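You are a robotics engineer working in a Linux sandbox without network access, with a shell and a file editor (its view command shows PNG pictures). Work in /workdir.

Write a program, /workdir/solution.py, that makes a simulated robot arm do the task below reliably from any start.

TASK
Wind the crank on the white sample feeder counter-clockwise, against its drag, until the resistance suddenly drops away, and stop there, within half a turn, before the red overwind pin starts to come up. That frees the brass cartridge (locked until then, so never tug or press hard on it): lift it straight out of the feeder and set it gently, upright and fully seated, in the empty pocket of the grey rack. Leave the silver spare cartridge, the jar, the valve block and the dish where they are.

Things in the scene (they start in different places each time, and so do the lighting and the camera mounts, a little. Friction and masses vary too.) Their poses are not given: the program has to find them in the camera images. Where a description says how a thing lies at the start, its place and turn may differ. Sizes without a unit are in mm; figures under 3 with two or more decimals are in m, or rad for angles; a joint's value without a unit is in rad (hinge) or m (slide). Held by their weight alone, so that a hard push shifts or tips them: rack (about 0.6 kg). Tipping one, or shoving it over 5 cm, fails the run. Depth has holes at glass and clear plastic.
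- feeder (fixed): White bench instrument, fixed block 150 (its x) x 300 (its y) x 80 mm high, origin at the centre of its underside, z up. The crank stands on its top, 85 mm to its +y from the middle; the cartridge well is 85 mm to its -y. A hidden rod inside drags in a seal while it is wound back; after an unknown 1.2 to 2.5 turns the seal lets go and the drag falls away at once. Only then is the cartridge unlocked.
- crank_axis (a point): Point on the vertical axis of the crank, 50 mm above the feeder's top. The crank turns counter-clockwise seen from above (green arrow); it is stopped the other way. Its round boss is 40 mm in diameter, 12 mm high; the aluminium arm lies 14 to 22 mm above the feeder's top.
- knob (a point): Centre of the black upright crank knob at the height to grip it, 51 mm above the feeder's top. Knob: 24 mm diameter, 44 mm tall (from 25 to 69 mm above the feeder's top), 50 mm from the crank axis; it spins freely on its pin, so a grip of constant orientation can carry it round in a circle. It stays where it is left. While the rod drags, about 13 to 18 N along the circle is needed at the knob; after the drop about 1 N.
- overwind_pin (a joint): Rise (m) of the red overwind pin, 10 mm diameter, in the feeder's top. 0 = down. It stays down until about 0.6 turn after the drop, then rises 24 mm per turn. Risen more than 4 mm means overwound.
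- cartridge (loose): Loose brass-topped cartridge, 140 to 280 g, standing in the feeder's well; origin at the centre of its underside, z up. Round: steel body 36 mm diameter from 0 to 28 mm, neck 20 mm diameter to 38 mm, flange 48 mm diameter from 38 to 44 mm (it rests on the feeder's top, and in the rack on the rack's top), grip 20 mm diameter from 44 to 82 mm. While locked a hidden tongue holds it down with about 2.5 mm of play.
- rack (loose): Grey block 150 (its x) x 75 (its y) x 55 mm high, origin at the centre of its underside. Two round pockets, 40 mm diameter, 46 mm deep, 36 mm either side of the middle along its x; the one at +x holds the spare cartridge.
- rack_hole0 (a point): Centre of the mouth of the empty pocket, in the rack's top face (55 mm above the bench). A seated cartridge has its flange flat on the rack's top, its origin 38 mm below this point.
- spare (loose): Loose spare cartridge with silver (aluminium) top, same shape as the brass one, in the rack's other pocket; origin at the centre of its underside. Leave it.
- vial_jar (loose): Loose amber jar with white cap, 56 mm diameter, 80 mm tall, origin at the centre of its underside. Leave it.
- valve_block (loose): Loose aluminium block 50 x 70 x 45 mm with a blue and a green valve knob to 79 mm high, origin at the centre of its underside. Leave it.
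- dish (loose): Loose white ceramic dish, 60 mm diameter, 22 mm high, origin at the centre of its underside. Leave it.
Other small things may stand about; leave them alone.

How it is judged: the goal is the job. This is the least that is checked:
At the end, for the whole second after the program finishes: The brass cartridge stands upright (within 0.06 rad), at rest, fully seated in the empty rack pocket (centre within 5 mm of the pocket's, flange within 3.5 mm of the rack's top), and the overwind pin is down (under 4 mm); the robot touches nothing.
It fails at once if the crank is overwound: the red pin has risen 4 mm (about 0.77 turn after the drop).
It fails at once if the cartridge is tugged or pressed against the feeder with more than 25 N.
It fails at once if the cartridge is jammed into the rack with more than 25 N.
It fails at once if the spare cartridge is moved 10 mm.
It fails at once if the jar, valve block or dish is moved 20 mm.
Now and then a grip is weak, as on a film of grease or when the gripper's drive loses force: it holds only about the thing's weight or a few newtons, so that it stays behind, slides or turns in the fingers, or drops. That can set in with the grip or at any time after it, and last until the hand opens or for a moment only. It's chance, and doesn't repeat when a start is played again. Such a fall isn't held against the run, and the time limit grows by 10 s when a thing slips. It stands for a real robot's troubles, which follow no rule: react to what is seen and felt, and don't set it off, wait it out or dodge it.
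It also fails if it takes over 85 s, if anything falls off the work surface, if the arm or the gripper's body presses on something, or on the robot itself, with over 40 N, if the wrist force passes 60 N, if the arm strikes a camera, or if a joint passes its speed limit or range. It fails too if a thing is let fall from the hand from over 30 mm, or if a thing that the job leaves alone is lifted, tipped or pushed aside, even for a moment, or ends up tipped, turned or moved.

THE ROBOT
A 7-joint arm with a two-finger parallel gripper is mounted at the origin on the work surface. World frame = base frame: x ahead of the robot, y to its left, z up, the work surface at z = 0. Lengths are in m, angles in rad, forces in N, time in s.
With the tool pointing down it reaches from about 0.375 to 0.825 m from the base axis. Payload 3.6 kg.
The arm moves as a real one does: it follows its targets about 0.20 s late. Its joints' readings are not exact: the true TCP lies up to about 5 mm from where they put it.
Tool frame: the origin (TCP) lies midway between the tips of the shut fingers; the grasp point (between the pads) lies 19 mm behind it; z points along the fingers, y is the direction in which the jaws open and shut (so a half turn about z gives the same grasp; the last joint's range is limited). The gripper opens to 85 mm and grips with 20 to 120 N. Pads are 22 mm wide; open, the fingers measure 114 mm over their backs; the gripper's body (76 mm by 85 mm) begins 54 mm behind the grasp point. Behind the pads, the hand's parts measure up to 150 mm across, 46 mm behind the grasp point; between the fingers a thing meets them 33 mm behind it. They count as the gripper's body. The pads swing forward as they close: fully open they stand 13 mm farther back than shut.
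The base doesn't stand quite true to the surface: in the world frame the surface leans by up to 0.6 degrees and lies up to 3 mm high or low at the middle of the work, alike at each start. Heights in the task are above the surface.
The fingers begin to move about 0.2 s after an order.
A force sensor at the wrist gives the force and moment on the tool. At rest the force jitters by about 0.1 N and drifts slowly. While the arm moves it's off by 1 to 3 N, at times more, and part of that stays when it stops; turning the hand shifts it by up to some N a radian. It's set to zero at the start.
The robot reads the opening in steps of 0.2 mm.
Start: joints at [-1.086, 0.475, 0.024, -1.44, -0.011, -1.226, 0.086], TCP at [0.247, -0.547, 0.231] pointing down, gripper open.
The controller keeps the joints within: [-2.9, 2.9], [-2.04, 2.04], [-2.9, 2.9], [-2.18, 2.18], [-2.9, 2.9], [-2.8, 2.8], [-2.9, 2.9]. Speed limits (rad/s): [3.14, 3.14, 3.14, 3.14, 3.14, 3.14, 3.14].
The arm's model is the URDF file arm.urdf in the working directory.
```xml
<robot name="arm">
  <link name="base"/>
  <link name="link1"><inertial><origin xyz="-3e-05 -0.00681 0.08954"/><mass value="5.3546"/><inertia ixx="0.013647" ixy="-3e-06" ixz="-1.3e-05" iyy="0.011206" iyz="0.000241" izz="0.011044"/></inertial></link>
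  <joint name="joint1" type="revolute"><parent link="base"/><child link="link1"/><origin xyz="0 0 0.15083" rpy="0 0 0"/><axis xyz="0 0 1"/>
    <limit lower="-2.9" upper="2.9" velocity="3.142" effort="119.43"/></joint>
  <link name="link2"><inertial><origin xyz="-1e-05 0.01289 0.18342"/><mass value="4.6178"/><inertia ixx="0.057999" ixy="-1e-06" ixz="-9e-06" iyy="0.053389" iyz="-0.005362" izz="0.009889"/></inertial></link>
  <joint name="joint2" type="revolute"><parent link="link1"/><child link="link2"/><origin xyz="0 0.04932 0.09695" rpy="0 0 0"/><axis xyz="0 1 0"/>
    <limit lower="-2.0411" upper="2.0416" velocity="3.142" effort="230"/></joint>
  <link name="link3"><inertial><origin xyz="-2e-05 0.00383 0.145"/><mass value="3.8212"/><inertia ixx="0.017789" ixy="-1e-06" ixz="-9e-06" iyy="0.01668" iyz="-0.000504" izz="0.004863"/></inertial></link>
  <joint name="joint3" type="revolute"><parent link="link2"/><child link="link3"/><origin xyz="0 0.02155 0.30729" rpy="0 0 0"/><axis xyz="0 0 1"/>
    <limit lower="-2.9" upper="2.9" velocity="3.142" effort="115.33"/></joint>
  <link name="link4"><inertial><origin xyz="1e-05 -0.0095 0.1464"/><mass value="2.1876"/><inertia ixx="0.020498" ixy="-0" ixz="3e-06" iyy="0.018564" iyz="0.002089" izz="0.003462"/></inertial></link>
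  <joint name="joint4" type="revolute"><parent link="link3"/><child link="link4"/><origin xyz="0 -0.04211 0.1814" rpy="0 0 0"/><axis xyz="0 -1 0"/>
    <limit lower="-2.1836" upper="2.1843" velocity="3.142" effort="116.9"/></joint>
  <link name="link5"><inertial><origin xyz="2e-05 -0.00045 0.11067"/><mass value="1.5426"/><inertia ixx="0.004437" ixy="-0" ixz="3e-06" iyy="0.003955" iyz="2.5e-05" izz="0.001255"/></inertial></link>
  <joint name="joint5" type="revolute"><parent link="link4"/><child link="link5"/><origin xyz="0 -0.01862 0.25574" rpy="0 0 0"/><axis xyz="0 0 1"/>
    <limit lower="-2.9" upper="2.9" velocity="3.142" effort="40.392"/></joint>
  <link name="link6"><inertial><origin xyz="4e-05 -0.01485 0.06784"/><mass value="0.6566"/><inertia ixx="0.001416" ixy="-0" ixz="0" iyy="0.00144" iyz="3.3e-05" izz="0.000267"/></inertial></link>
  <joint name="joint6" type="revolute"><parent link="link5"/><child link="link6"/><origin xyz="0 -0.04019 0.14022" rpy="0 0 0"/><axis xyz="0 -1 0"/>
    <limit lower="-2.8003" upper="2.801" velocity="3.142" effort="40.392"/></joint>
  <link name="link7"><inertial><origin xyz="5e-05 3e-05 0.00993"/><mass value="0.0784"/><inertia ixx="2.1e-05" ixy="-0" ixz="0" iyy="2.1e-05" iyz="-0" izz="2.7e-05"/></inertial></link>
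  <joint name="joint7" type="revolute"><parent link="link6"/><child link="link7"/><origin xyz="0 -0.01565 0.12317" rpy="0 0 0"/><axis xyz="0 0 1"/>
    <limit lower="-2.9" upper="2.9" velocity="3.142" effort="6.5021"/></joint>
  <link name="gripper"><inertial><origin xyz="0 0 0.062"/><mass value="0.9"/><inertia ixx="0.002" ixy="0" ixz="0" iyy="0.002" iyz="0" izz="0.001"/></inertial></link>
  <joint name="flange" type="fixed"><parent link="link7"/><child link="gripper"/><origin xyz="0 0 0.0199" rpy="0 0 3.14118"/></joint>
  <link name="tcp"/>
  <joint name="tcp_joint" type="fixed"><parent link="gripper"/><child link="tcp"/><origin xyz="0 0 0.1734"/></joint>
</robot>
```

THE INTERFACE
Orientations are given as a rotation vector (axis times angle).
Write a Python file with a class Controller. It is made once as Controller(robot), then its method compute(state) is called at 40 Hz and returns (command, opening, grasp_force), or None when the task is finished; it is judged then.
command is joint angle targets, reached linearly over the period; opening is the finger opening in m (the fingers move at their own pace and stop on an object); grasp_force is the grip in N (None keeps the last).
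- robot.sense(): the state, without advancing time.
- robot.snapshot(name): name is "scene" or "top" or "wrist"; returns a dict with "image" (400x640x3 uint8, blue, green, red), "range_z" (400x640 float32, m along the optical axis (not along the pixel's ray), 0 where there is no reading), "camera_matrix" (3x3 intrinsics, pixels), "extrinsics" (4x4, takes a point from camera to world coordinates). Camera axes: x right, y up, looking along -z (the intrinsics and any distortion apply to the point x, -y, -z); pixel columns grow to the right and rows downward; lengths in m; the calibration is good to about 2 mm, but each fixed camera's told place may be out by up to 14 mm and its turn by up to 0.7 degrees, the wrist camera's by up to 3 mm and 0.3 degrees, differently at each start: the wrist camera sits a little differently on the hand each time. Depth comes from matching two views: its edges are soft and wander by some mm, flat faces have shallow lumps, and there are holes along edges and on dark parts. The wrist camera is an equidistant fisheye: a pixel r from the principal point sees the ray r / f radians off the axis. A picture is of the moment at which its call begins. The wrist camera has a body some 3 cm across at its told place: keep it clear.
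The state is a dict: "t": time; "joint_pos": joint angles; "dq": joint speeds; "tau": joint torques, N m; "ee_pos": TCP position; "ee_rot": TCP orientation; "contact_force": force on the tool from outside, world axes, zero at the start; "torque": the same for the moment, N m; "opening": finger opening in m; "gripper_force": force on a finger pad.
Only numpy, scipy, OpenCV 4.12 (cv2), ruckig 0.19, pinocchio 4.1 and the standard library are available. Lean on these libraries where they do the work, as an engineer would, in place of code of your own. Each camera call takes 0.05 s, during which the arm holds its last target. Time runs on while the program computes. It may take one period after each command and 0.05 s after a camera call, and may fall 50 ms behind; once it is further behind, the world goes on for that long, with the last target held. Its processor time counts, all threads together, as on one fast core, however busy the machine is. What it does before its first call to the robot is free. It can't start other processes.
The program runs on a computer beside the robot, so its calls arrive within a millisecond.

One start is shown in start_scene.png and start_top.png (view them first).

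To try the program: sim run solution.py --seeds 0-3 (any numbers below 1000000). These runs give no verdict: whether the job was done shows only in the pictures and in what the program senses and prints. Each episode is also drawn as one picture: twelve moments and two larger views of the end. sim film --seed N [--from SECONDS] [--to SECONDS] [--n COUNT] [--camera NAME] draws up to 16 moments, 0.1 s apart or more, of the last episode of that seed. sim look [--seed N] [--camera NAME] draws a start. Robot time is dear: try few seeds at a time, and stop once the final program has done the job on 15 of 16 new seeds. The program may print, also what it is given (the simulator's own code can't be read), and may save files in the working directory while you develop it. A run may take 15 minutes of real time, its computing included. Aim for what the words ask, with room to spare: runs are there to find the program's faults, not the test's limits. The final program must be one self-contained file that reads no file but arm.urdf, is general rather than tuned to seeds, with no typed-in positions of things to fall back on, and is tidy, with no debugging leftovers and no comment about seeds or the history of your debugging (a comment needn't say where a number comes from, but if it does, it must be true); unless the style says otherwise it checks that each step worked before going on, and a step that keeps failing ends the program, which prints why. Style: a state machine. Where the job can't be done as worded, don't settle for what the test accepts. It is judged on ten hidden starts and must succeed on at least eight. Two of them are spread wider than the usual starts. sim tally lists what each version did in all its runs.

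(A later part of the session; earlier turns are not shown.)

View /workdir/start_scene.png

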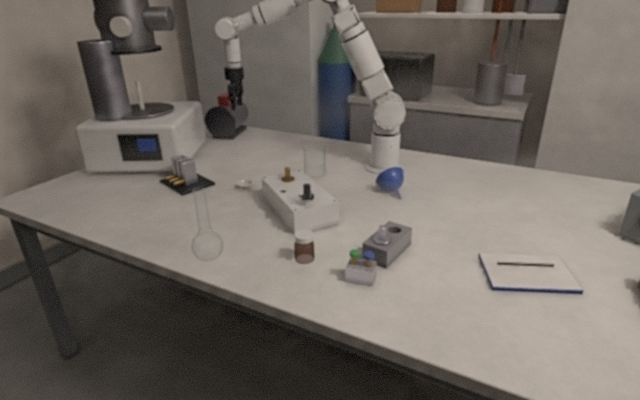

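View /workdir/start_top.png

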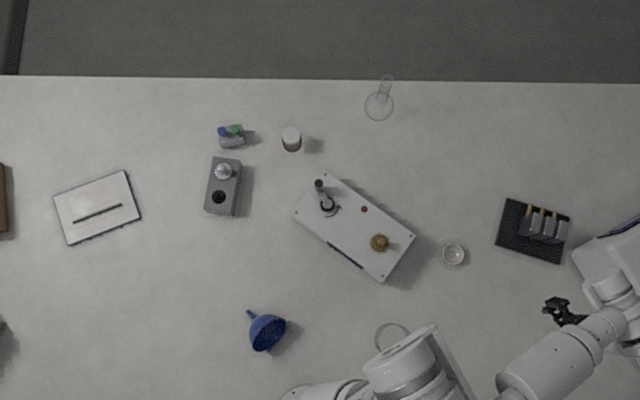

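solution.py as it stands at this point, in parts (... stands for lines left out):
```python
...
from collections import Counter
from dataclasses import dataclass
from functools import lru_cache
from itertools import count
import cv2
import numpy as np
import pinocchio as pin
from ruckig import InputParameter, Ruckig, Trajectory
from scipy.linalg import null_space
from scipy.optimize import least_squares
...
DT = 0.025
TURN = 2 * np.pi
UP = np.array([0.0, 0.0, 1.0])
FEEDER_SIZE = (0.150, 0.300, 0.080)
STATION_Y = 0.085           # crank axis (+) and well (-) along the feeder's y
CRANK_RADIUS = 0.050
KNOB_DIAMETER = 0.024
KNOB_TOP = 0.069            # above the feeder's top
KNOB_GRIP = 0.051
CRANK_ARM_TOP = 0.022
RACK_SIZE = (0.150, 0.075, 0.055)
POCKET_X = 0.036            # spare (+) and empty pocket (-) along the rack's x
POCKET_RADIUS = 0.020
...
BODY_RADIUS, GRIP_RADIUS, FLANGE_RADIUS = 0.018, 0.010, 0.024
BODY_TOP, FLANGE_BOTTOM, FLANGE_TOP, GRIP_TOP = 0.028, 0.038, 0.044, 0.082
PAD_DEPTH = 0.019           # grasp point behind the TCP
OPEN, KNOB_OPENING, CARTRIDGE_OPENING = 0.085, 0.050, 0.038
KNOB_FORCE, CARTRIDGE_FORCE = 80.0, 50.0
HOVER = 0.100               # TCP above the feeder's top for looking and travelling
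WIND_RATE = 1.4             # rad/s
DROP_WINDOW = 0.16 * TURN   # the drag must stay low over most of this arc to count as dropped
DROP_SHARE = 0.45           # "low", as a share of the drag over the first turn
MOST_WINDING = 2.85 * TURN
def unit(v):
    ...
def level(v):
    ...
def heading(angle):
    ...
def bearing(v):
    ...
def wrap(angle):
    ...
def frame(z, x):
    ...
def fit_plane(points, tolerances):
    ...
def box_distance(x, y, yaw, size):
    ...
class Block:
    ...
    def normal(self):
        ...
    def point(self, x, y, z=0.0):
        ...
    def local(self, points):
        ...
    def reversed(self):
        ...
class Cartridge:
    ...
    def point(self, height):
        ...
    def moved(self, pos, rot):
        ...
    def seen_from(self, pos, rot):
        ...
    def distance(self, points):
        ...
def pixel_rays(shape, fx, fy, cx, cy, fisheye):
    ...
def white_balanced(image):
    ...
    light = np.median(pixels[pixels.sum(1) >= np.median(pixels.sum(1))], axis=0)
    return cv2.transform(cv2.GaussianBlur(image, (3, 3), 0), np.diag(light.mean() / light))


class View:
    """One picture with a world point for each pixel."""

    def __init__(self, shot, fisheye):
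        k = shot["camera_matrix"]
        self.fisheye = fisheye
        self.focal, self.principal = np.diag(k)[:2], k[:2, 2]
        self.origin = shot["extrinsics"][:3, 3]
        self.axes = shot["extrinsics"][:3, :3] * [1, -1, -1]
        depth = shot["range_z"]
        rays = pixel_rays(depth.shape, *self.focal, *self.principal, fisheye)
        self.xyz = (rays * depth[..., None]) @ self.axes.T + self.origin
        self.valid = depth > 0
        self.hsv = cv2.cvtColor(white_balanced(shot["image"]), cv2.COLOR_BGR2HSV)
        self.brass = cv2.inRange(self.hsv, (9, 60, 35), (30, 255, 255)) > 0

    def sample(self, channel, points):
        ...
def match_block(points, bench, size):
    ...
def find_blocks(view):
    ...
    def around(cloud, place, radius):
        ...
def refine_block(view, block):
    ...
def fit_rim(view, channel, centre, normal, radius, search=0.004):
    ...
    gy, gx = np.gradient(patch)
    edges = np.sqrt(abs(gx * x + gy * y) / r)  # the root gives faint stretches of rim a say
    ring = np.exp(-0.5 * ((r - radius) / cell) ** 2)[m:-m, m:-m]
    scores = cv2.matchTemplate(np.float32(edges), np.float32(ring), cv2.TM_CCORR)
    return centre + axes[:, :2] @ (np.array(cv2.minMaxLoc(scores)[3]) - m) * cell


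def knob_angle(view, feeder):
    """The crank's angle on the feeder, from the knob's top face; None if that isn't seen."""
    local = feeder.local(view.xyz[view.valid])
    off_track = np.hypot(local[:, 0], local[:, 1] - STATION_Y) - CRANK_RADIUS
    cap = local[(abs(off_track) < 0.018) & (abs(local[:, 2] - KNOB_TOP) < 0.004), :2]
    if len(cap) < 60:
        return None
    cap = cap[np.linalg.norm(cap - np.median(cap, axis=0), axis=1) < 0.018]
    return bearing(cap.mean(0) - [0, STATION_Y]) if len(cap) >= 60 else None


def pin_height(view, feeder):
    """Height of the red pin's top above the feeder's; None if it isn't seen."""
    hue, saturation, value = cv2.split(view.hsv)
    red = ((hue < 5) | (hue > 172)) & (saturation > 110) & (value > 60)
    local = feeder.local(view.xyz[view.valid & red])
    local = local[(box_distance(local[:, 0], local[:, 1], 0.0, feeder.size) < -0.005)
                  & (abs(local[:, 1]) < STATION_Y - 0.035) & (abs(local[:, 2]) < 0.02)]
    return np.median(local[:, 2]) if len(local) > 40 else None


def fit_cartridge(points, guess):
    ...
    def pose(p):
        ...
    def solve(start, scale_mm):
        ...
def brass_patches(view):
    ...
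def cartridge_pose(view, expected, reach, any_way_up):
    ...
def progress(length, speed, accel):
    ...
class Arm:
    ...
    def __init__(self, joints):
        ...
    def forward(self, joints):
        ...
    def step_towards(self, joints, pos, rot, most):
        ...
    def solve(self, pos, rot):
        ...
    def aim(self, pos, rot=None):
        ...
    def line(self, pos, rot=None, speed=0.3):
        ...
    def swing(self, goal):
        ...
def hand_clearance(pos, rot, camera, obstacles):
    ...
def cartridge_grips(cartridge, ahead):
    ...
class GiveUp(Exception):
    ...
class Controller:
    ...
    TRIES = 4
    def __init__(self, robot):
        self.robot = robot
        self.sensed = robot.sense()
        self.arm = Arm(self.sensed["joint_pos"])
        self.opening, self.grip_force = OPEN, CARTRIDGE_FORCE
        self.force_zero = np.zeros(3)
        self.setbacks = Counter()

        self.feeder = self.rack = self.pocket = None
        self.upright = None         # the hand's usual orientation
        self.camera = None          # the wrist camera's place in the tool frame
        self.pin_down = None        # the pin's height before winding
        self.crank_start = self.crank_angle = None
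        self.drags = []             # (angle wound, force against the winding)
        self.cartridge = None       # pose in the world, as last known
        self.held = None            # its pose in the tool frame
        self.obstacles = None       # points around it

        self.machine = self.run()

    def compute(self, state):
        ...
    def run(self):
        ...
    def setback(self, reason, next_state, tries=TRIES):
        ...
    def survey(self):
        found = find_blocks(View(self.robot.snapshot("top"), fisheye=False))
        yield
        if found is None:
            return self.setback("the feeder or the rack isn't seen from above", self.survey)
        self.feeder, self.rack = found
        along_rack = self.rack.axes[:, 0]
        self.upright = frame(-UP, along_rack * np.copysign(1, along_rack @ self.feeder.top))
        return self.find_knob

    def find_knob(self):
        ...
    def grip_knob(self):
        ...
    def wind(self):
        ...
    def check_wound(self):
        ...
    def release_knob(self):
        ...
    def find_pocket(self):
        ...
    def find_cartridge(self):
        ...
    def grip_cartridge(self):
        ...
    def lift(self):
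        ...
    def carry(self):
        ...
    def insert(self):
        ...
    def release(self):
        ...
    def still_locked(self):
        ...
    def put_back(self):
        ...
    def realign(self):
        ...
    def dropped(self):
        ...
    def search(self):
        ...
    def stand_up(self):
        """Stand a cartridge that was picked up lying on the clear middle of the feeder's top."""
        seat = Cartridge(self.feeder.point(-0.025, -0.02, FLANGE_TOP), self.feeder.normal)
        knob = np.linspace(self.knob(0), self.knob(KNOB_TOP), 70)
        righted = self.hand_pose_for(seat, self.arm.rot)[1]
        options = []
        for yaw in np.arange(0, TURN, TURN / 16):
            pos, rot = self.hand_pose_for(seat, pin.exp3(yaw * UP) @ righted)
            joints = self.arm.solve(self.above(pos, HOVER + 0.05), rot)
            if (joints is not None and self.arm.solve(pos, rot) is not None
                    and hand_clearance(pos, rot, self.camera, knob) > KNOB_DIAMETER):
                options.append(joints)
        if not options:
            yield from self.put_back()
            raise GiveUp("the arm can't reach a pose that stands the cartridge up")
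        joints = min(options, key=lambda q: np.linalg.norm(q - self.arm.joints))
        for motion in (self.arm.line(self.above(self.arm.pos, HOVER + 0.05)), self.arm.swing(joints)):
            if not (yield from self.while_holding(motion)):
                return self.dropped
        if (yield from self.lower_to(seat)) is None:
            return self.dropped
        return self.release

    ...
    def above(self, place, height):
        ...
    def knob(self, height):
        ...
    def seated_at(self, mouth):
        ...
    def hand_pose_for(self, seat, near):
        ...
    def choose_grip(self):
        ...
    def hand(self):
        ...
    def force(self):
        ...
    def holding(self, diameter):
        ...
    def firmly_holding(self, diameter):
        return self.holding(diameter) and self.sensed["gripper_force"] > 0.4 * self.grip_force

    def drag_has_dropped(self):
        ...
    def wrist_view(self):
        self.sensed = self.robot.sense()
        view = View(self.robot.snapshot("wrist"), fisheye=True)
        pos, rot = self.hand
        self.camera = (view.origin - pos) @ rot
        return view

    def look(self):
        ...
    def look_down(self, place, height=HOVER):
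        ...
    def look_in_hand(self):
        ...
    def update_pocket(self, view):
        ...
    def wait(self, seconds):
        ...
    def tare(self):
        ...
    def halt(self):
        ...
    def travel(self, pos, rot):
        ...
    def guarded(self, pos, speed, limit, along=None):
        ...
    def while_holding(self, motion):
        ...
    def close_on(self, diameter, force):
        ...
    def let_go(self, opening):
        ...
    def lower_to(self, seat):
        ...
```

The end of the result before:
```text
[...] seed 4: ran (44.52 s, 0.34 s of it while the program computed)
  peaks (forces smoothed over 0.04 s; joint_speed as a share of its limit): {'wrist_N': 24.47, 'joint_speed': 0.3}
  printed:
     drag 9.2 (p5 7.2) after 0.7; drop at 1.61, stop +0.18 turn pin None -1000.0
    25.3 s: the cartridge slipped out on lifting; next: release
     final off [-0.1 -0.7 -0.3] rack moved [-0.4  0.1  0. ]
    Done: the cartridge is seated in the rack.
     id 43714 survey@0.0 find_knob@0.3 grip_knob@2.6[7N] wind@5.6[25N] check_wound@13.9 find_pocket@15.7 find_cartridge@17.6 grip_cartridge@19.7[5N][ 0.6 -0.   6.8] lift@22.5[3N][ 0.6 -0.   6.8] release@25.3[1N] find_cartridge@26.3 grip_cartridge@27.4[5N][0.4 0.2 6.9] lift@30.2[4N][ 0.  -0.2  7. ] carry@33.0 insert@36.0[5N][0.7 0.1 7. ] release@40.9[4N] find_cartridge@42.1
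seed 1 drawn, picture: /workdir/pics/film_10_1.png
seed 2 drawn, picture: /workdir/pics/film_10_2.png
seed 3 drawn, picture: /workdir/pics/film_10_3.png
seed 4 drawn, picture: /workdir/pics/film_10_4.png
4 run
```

```bash
cd /workdir; cat > t4.py <<'E'
from solution import *
import pickle,glob
np.set_printoptions(precision=1,suppress=True,linewidth=170)
ims=[]
for i in (76889,45301,87062,43714):
    S,L=pickle.load(open(f'data/r_{i}.pkl','rb'));print(i)
    for n,ph,sh,st in S[1:5]:
        v=View(sh,True);R=pin.exp3(st['ee_rot']);p=st['ee_pos']
        l=(v.xyz[v.valid]-p)@R;dk=v.hsv[...,2][v.valid]
        k=(abs(l[:,0])<.02)&(l[:,2]<0.005)&(l[:,2]>-.035)&(abs(abs(l[:,1])-st['opening']/2-.007)<.015)
        a,b=l[k&(l[:,1]>0)],l[k&(l[:,1]<0)]
        q=[.05,.25,.5,.75,.95]
        print(' ',ph,len(a),len(b),(np.quantile(a[:,1],q)-np.quantile(-b[:,1],q))*500,np.median(l[k],axis=0)*1e3)
    v=View(S[1][2],True);im=S[1][2]['image'].astype(float);r=cv2.GaussianBlur(im[...,2]-2*im[...,1]+im[...,0],(0,0),2);y,x=np.unravel_index(r.argmax(),r.shape);print(v.hsv[y,x-3:x+4].T)
    ims.append(np.hstack([S[1][2]['image'],S[1][2]['image']*v.brass[...,None]]))
for st,p,ph,f in [l for l in L if 21.8<l[0]['t']<25.4][::5]: print(round(st['t'],2),ph,st['ee_pos']*1e3,f,round(st['opening']*1e3,1),round(st['gripper_force'],1))
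cv2.imwrite('m.png',np.vstack([ims[0],ims[3]]))
E
python3 t4.py
```

View /workdir/m.png

```text
76889
  find_knob 785 824 [-2.  -2.  -1.6 -0.6 -0.1] [  3.9 -44.1 -26.6]
  check_wound 892 1228 [-1.8 -1.5 -0.1  0.8 -1.4] [  5.6 -27.  -23. ]
  find_pocket 779 928 [-2.  -1.9 -1.4 -0.2 -0.4] [  3.4 -44.1 -26.8]
  find_cartridge 761 922 [-1.9 -1.9 -1.5 -0.5 -0. ] [  3.8 -44.1 -26.9]
[[179   0   0   0   0   0 179]
 [ 95 105 110 111 109 105  97]
 [147 151 153 154 154 153 150]]
45301
  find_knob 824 837 [0.4 0.4 0.6 1.5 0.3] [  3.7 -41.5 -26.9]
  check_wound 841 1239 [0.6 0.9 2.3 3.3 0.7] [  4.5 -24.5 -22.1]
  find_pocket 801 911 [0.4 0.4 0.8 1.8 1.1] [  3.  -41.7 -26.5]
  find_cartridge 802 920 [0.4 0.4 0.7 1.7 1.1] [  3.3 -41.7 -26.2]
[[179   0   0   0   0   0   0]
 [119 135 141 143 141 137 129]
 [122 123 125 127 128 127 123]]
87062
  find_knob 710 931 [0.3 0.3 0.8 2.2 2.4] [  5.3 -42.  -27. ]
  check_wound 788 1192 [0.3 0.6 1.9 2.5 0.8] [  6.7 -24.7 -23.9]
  find_pocket 737 843 [0.3 0.2 0.6 1.7 1.8] [  5.3 -41.8 -27.4]
  find_cartridge 773 856 [0.3 0.2 0.6 2.  1.3] [  5.  -41.9 -26.9]
[[179 179 179 179 179 179 179]
 [129 140 147 150 148 143 137]
 [ 87  91  92  92  93  93  91]]
43714
  find_knob 897 1050 [0.2 0.2 0.3 1.6 1.6] [  6.1 -41.9 -25.8]
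  check_wound 846 1372 [0.5 0.5 1.9 3.1 1.1] [  7.3 -24.8 -21.9]
  find_pocket 881 1035 [0.3 0.2 0.4 1.7 1.9] [  5.9 -41.8 -26. ]
  find_cartridge 912 1072 [0.2 0.2 0.4 1.7 2.4] [  5.8 -41.9 -25.8]
[[  0   0   0   0   0   0   0]
 [113 123 128 128 125 118 110]
 [145 145 146 146 145 141 135]]
21.82 grip_cartridge [ 574.1 -157.5   85.4] [0.  0.1 0. ] 37.9 0.0
21.95 grip_cartridge [ 574.1 -157.5   85. ] [-0.1 -0.1  0.1] 37.9 0.0
22.07 grip_cartridge [ 574.1 -157.5   84.8] [ 0.1 -0.1  0. ] 37.9 0.0
22.2 grip_cartridge [ 574.  -157.5   84.7] [ 0.1 -0.1 -0. ] 21.1 0.0
22.32 grip_cartridge [ 574.1 -157.6   84.9] [0.2 0.3 3.8] 18.6 49.8
22.45 grip_cartridge [ 574.1 -157.6   84.9] [0.2 0.5 4.3] 18.6 49.8
22.62 lift [ 574.1 -157.6   84.8] [0.2 0.3 2.3] 19.1 31.0
22.75 lift [ 574.1 -157.6   84.8] [0.1 0.2 2.3] 19.1 30.6
22.88 lift [ 574.1 -157.6   84.8] [0.3 0.3 2.3] 19.1 30.6
23.0 lift [ 574.  -157.5   84.8] [1.  0.  1.3] 19.1 30.6
23.12 lift [ 573.3 -157.4   84.8] [ 0.8 -0.1  1. ] 19.1 30.5
23.25 lift [ 572.7 -157.2   84.8] [ 0.6 -0.2  0.9] 19.1 30.5
23.38 lift [ 572.2 -157.1   84.8] [ 0.2 -0.3 -0.7] 19.1 30.4
23.5 lift [ 572.2 -157.    85.5] [-0.1  0.1 -2.8] 19.1 29.8
23.62 lift [ 573.1 -157.3   87.3] [-0.  -0.1 -2.7] 19.1 28.7
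23.75 lift [ 573.6 -157.5   88.8] [-0.1 -0.  -2.6] 19.1 26.7
23.88 lift [ 573.8 -157.5   89.8] [-0.1 -0.  -2.3] 19.1 25.9
24.0 lift [ 573.9 -157.5   90.5] [-0.1 -0.  -2.8] 18.8 29.9
24.12 lift [ 574.  -157.5   91.2] [ 0.   0.1 -2.8] 18.8 29.9
24.25 lift [ 574.  -157.6   91.9] [ 0.1 -0.2 -2.9] 18.8 29.9
24.38 lift [ 574.  -157.6   92.5] [-0.  -0.1 -3. ] 18.8 29.9
24.5 lift [ 574.  -157.6   94.7] [ 0.2  0.2 -3.3] 18.8 29.9
24.62 lift [ 574.1 -157.6   99.6] [ 0.1  0.3 -3.1] 18.6 29.9
24.75 lift [ 574.3 -157.7  105.5] [ 0.4 -0.  -3.1] 18.4 29.9
24.88 lift [ 574.3 -157.7  111.6] [-0.2 -0.2 -2.7] 17.6 29.9
25.0 lift [ 574.4 -157.8  118.1] [-0.6 -0.5  3. ] 13.4 1.3
25.12 lift [ 574.6 -157.8  124.4] [ 0.2 -0.2 -0.1] 0.0 0.0
25.25 lift [ 574.6 -157.8  128.6] [-0.2  0.  -0.3] 0.0 0.0
25.38 release [ 574.5 -157.7  130. ] [-0.1 -0.2 -0.2] 0.0 0.0
```

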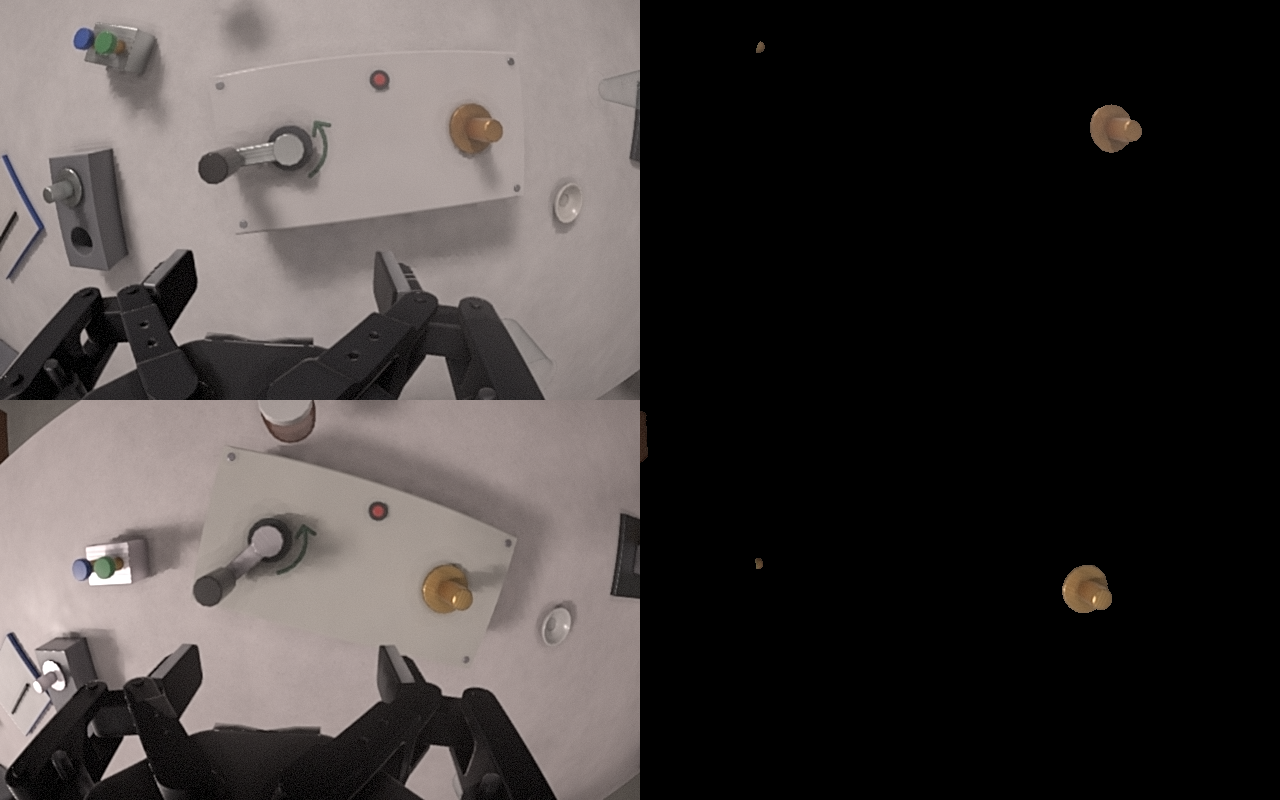

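```bash
cd /workdir; python3 - <<'E'
s=open('solution.py').read()
def rep(a,b):
    global s
    assert s.count(a)==1,(a,s.count(a));s=s.replace(a,b)
rep("(saturation > 110) & (value > 60)","(saturation > 70) & (value > 50)")
rep("def __init__(self, shot, fisheye):","def __init__(self, shot, fisheye, shift=0.0):")
rep('''shot["extrinsics"][:3, 3]
''','''shot["extrinsics"][:3, 3] + shift
''')
rep('''def knob_angle(''','''def jaw_offset(view, pos, rot, opening):
    """How far off the tool's axis the wrist camera puts the middle between the open pads."""
    x, y, z = ((view.xyz[view.valid] - pos) @ rot).T
    pads = y[(abs(x) < 0.02) & (abs(z + 0.015) < 0.02) & (abs(abs(y) - opening / 2) < 0.02)]
    sides = pads[pads > 0], -pads[pads < 0]
    if min(map(len, sides)) < 200:
        return 0.0
    return (np.quantile(sides[0], 0.15) - np.quantile(sides[1], 0.15)) / 2


def knob_angle(''')
rep('''        self.feeder, self.rack = found
''','''        self.feeder, self.rack = found
        self.camera_error = jaw_offset(self.wrist_view(), *self.hand, self.sensed["opening"])
''')
rep('''        self.pin_down = None  ''','''        self.camera_error = 0.0     # how far that place is out along the jaws' direction
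        self.pin_down = None  ''')
rep('''        view = View(self.robot.snapshot("wrist"), fisheye=True)
        pos, rot = self.hand
''','''        pos, rot = self.hand
        view = View(self.robot.snapshot("wrist"), fisheye=True, shift=-self.camera_error * rot[:, 1])
''')
rep("0.4 * self.grip_force","0.7 * self.grip_force")
open('solution.py','w').write(s)
E
cat > f_drop.py <<'E'
    def fault(s,out):
        if s.ph=='carry' and not hasattr(s,'tf'):
            k=int(s.robot.shots[0][2]['image'].sum())%5
            if np.linalg.norm(level(s.arm.pos-s.pocket))<[.33,.27,.22,.17,.08][k]: s.tf=s.sensed['t'];print('inject',k,s.tf)
        if hasattr(s,'tf') and s.sensed['t']<s.tf+.25: return out[0],.026,out[2]
        return out
E
cat solution.py devtail.py f_drop.py > dev_drop.py; sim run dev_drop.py --seeds 1-4
```

```text
seed 1: stopped at 83.02 s: the program stopped with an error, or used up its computing time (83.02 s, 1.27 s of it while the program computed)
  peaks (forces smoothed over 0.04 s; joint_speed as a share of its limit): {'wrist_N': 27.15, 'joint_speed': 0.66}
  printed:
    Traceback (most recent call last):
      File "/workdir/dev_drop.py", line 994, in compute
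        pickle.dump((s.robot.shots,s.log),open('data/r_%d.pkl'%i,'wb'))
        ~~~~~~~~~~~^^^^^^^^^^^^^^^^^^^^^^^^^^^^^^^^^^^^^^^^^^^^^^^^^^^^
    OSError: [Errno 27] File too large
     drag 9.0 (p5 6.9) after 0.5; drop at 1.67, stop +0.17 turn pin 3.0 3.5
    inject 4 27.7667
    28.3 s: the cartridge fell from the fingers; next: find_pocket
    30.5 s: the cartridge has moved; next: find_cartridge
    38.8 s: the cartridge slipped out on lifting; next: release
    42.0 s: the cartridge has moved; next: find_cartridge
    60.5 s: the cartridge has moved; next: find_cartridge
    61.7 s: the cartridge has moved; next: find_cartridge
    67.6 s: the cartridge isn't seen in the fingers; next: release
     id 76889 survey@0.0 find_knob@0.4 grip_knob@2.9[8N] wind@5.8[24N] check_wound@14.4 find_pocket@16.2 find_cartridge@17.9 grip_cartridge@20.0[5N][0.7 0.1 6.5] lift@22.9[5N][0.4 0.1 6.6] carry@25.6 dropped@28.0 find_pocket@28.3 find_cartridge@29.5 find_cartridge@30.5 grip_cartridge@31.8[4N][-21.2   2.1  -3.3] lift@36.0[4N][-21.2   2.1  -3.3] release@38.8[1N] find_cartridge@40.6 find_cartridge@42.0 grip_cartridge@43.0[3N][-16.9  -0.1  -9.4] lift@47.5[3N][-17.1  -0.3  -9.3] stand_up@50.3[8N][-16.9  -0.4  -9.7] release@56.5[10N] find_cartridge@58.0 find_cartridge@60.5 find_cartridge@61.7 grip_cartridge@62.7[4N][-19.9  -0.   -1.7] release@67.6[2N] find_cartridge@69.1 grip_cartridge@71.5[5N][-19.4  -0.2  -8.6] lift@76.5[3N][-18.8   0.5  -5.8]
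seed 2: ran (36.19 s, 0.54 s of it while the program computed)
  peaks (forces smoothed over 0.04 s; joint_speed as a share of its limit): {'wrist_N': 24.45, 'joint_speed': 0.3}
  printed:
     drag 8.7 (p5 7.3) after -1.9; drop at 2.02, stop +0.18 turn pin 2.4 2.9
    inject 1 28.2833
    28.9 s: the cartridge fell from the fingers; next: find_pocket
    31.8 s: the cartridge isn't where it was expected; next: search
    Gave up in grip_cartridge: the hand can't get at the cartridge.
     id 45301 survey@0.0 find_knob@0.4 grip_knob@2.9[6N] wind@5.9[25N] check_wound@16.0 find_pocket@17.8 find_cartridge@19.3 grip_cartridge@21.1[6N][0.6 0.  6.8] lift@24.0[5N][ 0.2 -0.3  6.9] carry@26.7 dropped@28.5 find_pocket@28.9 find_cartridge@30.3 search@31.8 find_cartridge@33.0
seed 3: stopped at 82.00 s: the program stopped with an error, or used up its computing time (82.0 s, 0.78 s of it while the program computed)
  peaks (forces smoothed over 0.04 s; joint_speed as a share of its limit): {'wrist_N': 22.84, 'joint_speed': 0.59}
  printed:
    Traceback (most recent call last):
      File "/workdir/dev_drop.py", line 994, in compute
        pickle.dump((s.robot.shots,s.log),open('data/r_%d.pkl'%i,'wb'))
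        ~~~~~~~~~~~^^^^^^^^^^^^^^^^^^^^^^^^^^^^^^^^^^^^^^^^^^^^^^^^^^^^
    OSError: [Errno 27] File too large
     drag 8.8 (p5 7.6) after -1.3; drop at 1.68, stop +0.18 turn pin 2.7 2.8
    inject 2 26.9917
    27.6 s: the cartridge fell from the fingers; next: find_pocket
    30.3 s: the cartridge has moved; next: find_cartridge
    43.0 s: the cartridge fell from the fingers; next: find_pocket
    47.3 s: the cartridge has moved; next: find_cartridge
     final off [-0.8 -0.4 -0.1] rack moved [-0.1  1.2 -0.1]
    Done: the cartridge is seated in the rack.
     id 87062 survey@0.0 find_knob@0.3 grip_knob@2.7[7N] wind@5.7[24N] check_wound@14.3 find_pocket@16.2 find_cartridge@17.8 grip_cartridge@19.6[5N][ 0.6 -0.1  6.9] lift@22.5[5N][ 0.2 -0.3  6.9] carry@25.3 dropped@27.2 find_pocket@27.6 find_cartridge@28.9 find_cartridge@30.3 grip_cartridge@31.7[2N][-17.8  -0.4  -8.7] lift@36.4[5N][-15.7  -0.3  -2.6] stand_up@39.2[5N][-15.7  -0.3  -2.6] dropped@42.0 find_pocket@43.0 find_cartridge@45.6 find_cartridge@47.3 grip_cartridge@48.6[3N][-16.2  -0.4  -6.9] lift@53.2[3N][-16.   -0.3  -6.6] stand_up@56.0[5N][-17.3   0.4  -6.7] release@63.0[4N] find_cartridge@64.5 grip_cartridge@66.7[6N][-0.1  0.1  7. ] lift@69.5[4N][ 0.1 -0.6  7. ] carry@72.2 insert@74.7[4N][0.4 0.3 7.1] release@79.7[5N] find_cartridge@80.9
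seed 4: stopped at 57.89 s: the force at the wrist passed 60 N (57.89 s, 0.75 s of it while the program computed)
  peaks (forces smoothed over 0.04 s; joint_speed as a share of its limit): {'wrist_N': 61.5, 'joint_speed': 0.6}
  printed:
     drag 9.1 (p5 7.4) after 0.9; drop at 1.61, stop +0.18 turn pin 2.7 2.8
    inject 4 27.725
    28.3 s: the cartridge fell from the fingers; next: find_pocket
    30.5 s: the cartridge has moved; next: find_cartridge
    36.1 s: the cartridge isn't seen in the fingers; next: release
    51.7 s: the cartridge won't go into the pocket; next: realign
    55.1 s: the cartridge won't go into the pocket; next: realign
seed 1 drawn, picture: /workdir/pics/film_14_1.png
seed 2 drawn, picture: /workdir/pics/film_14_2.png
seed 3 drawn, picture: /workdir/pics/film_14_3.png
seed 4 drawn, picture: /workdir/pics/film_14_4.png
4 run
```

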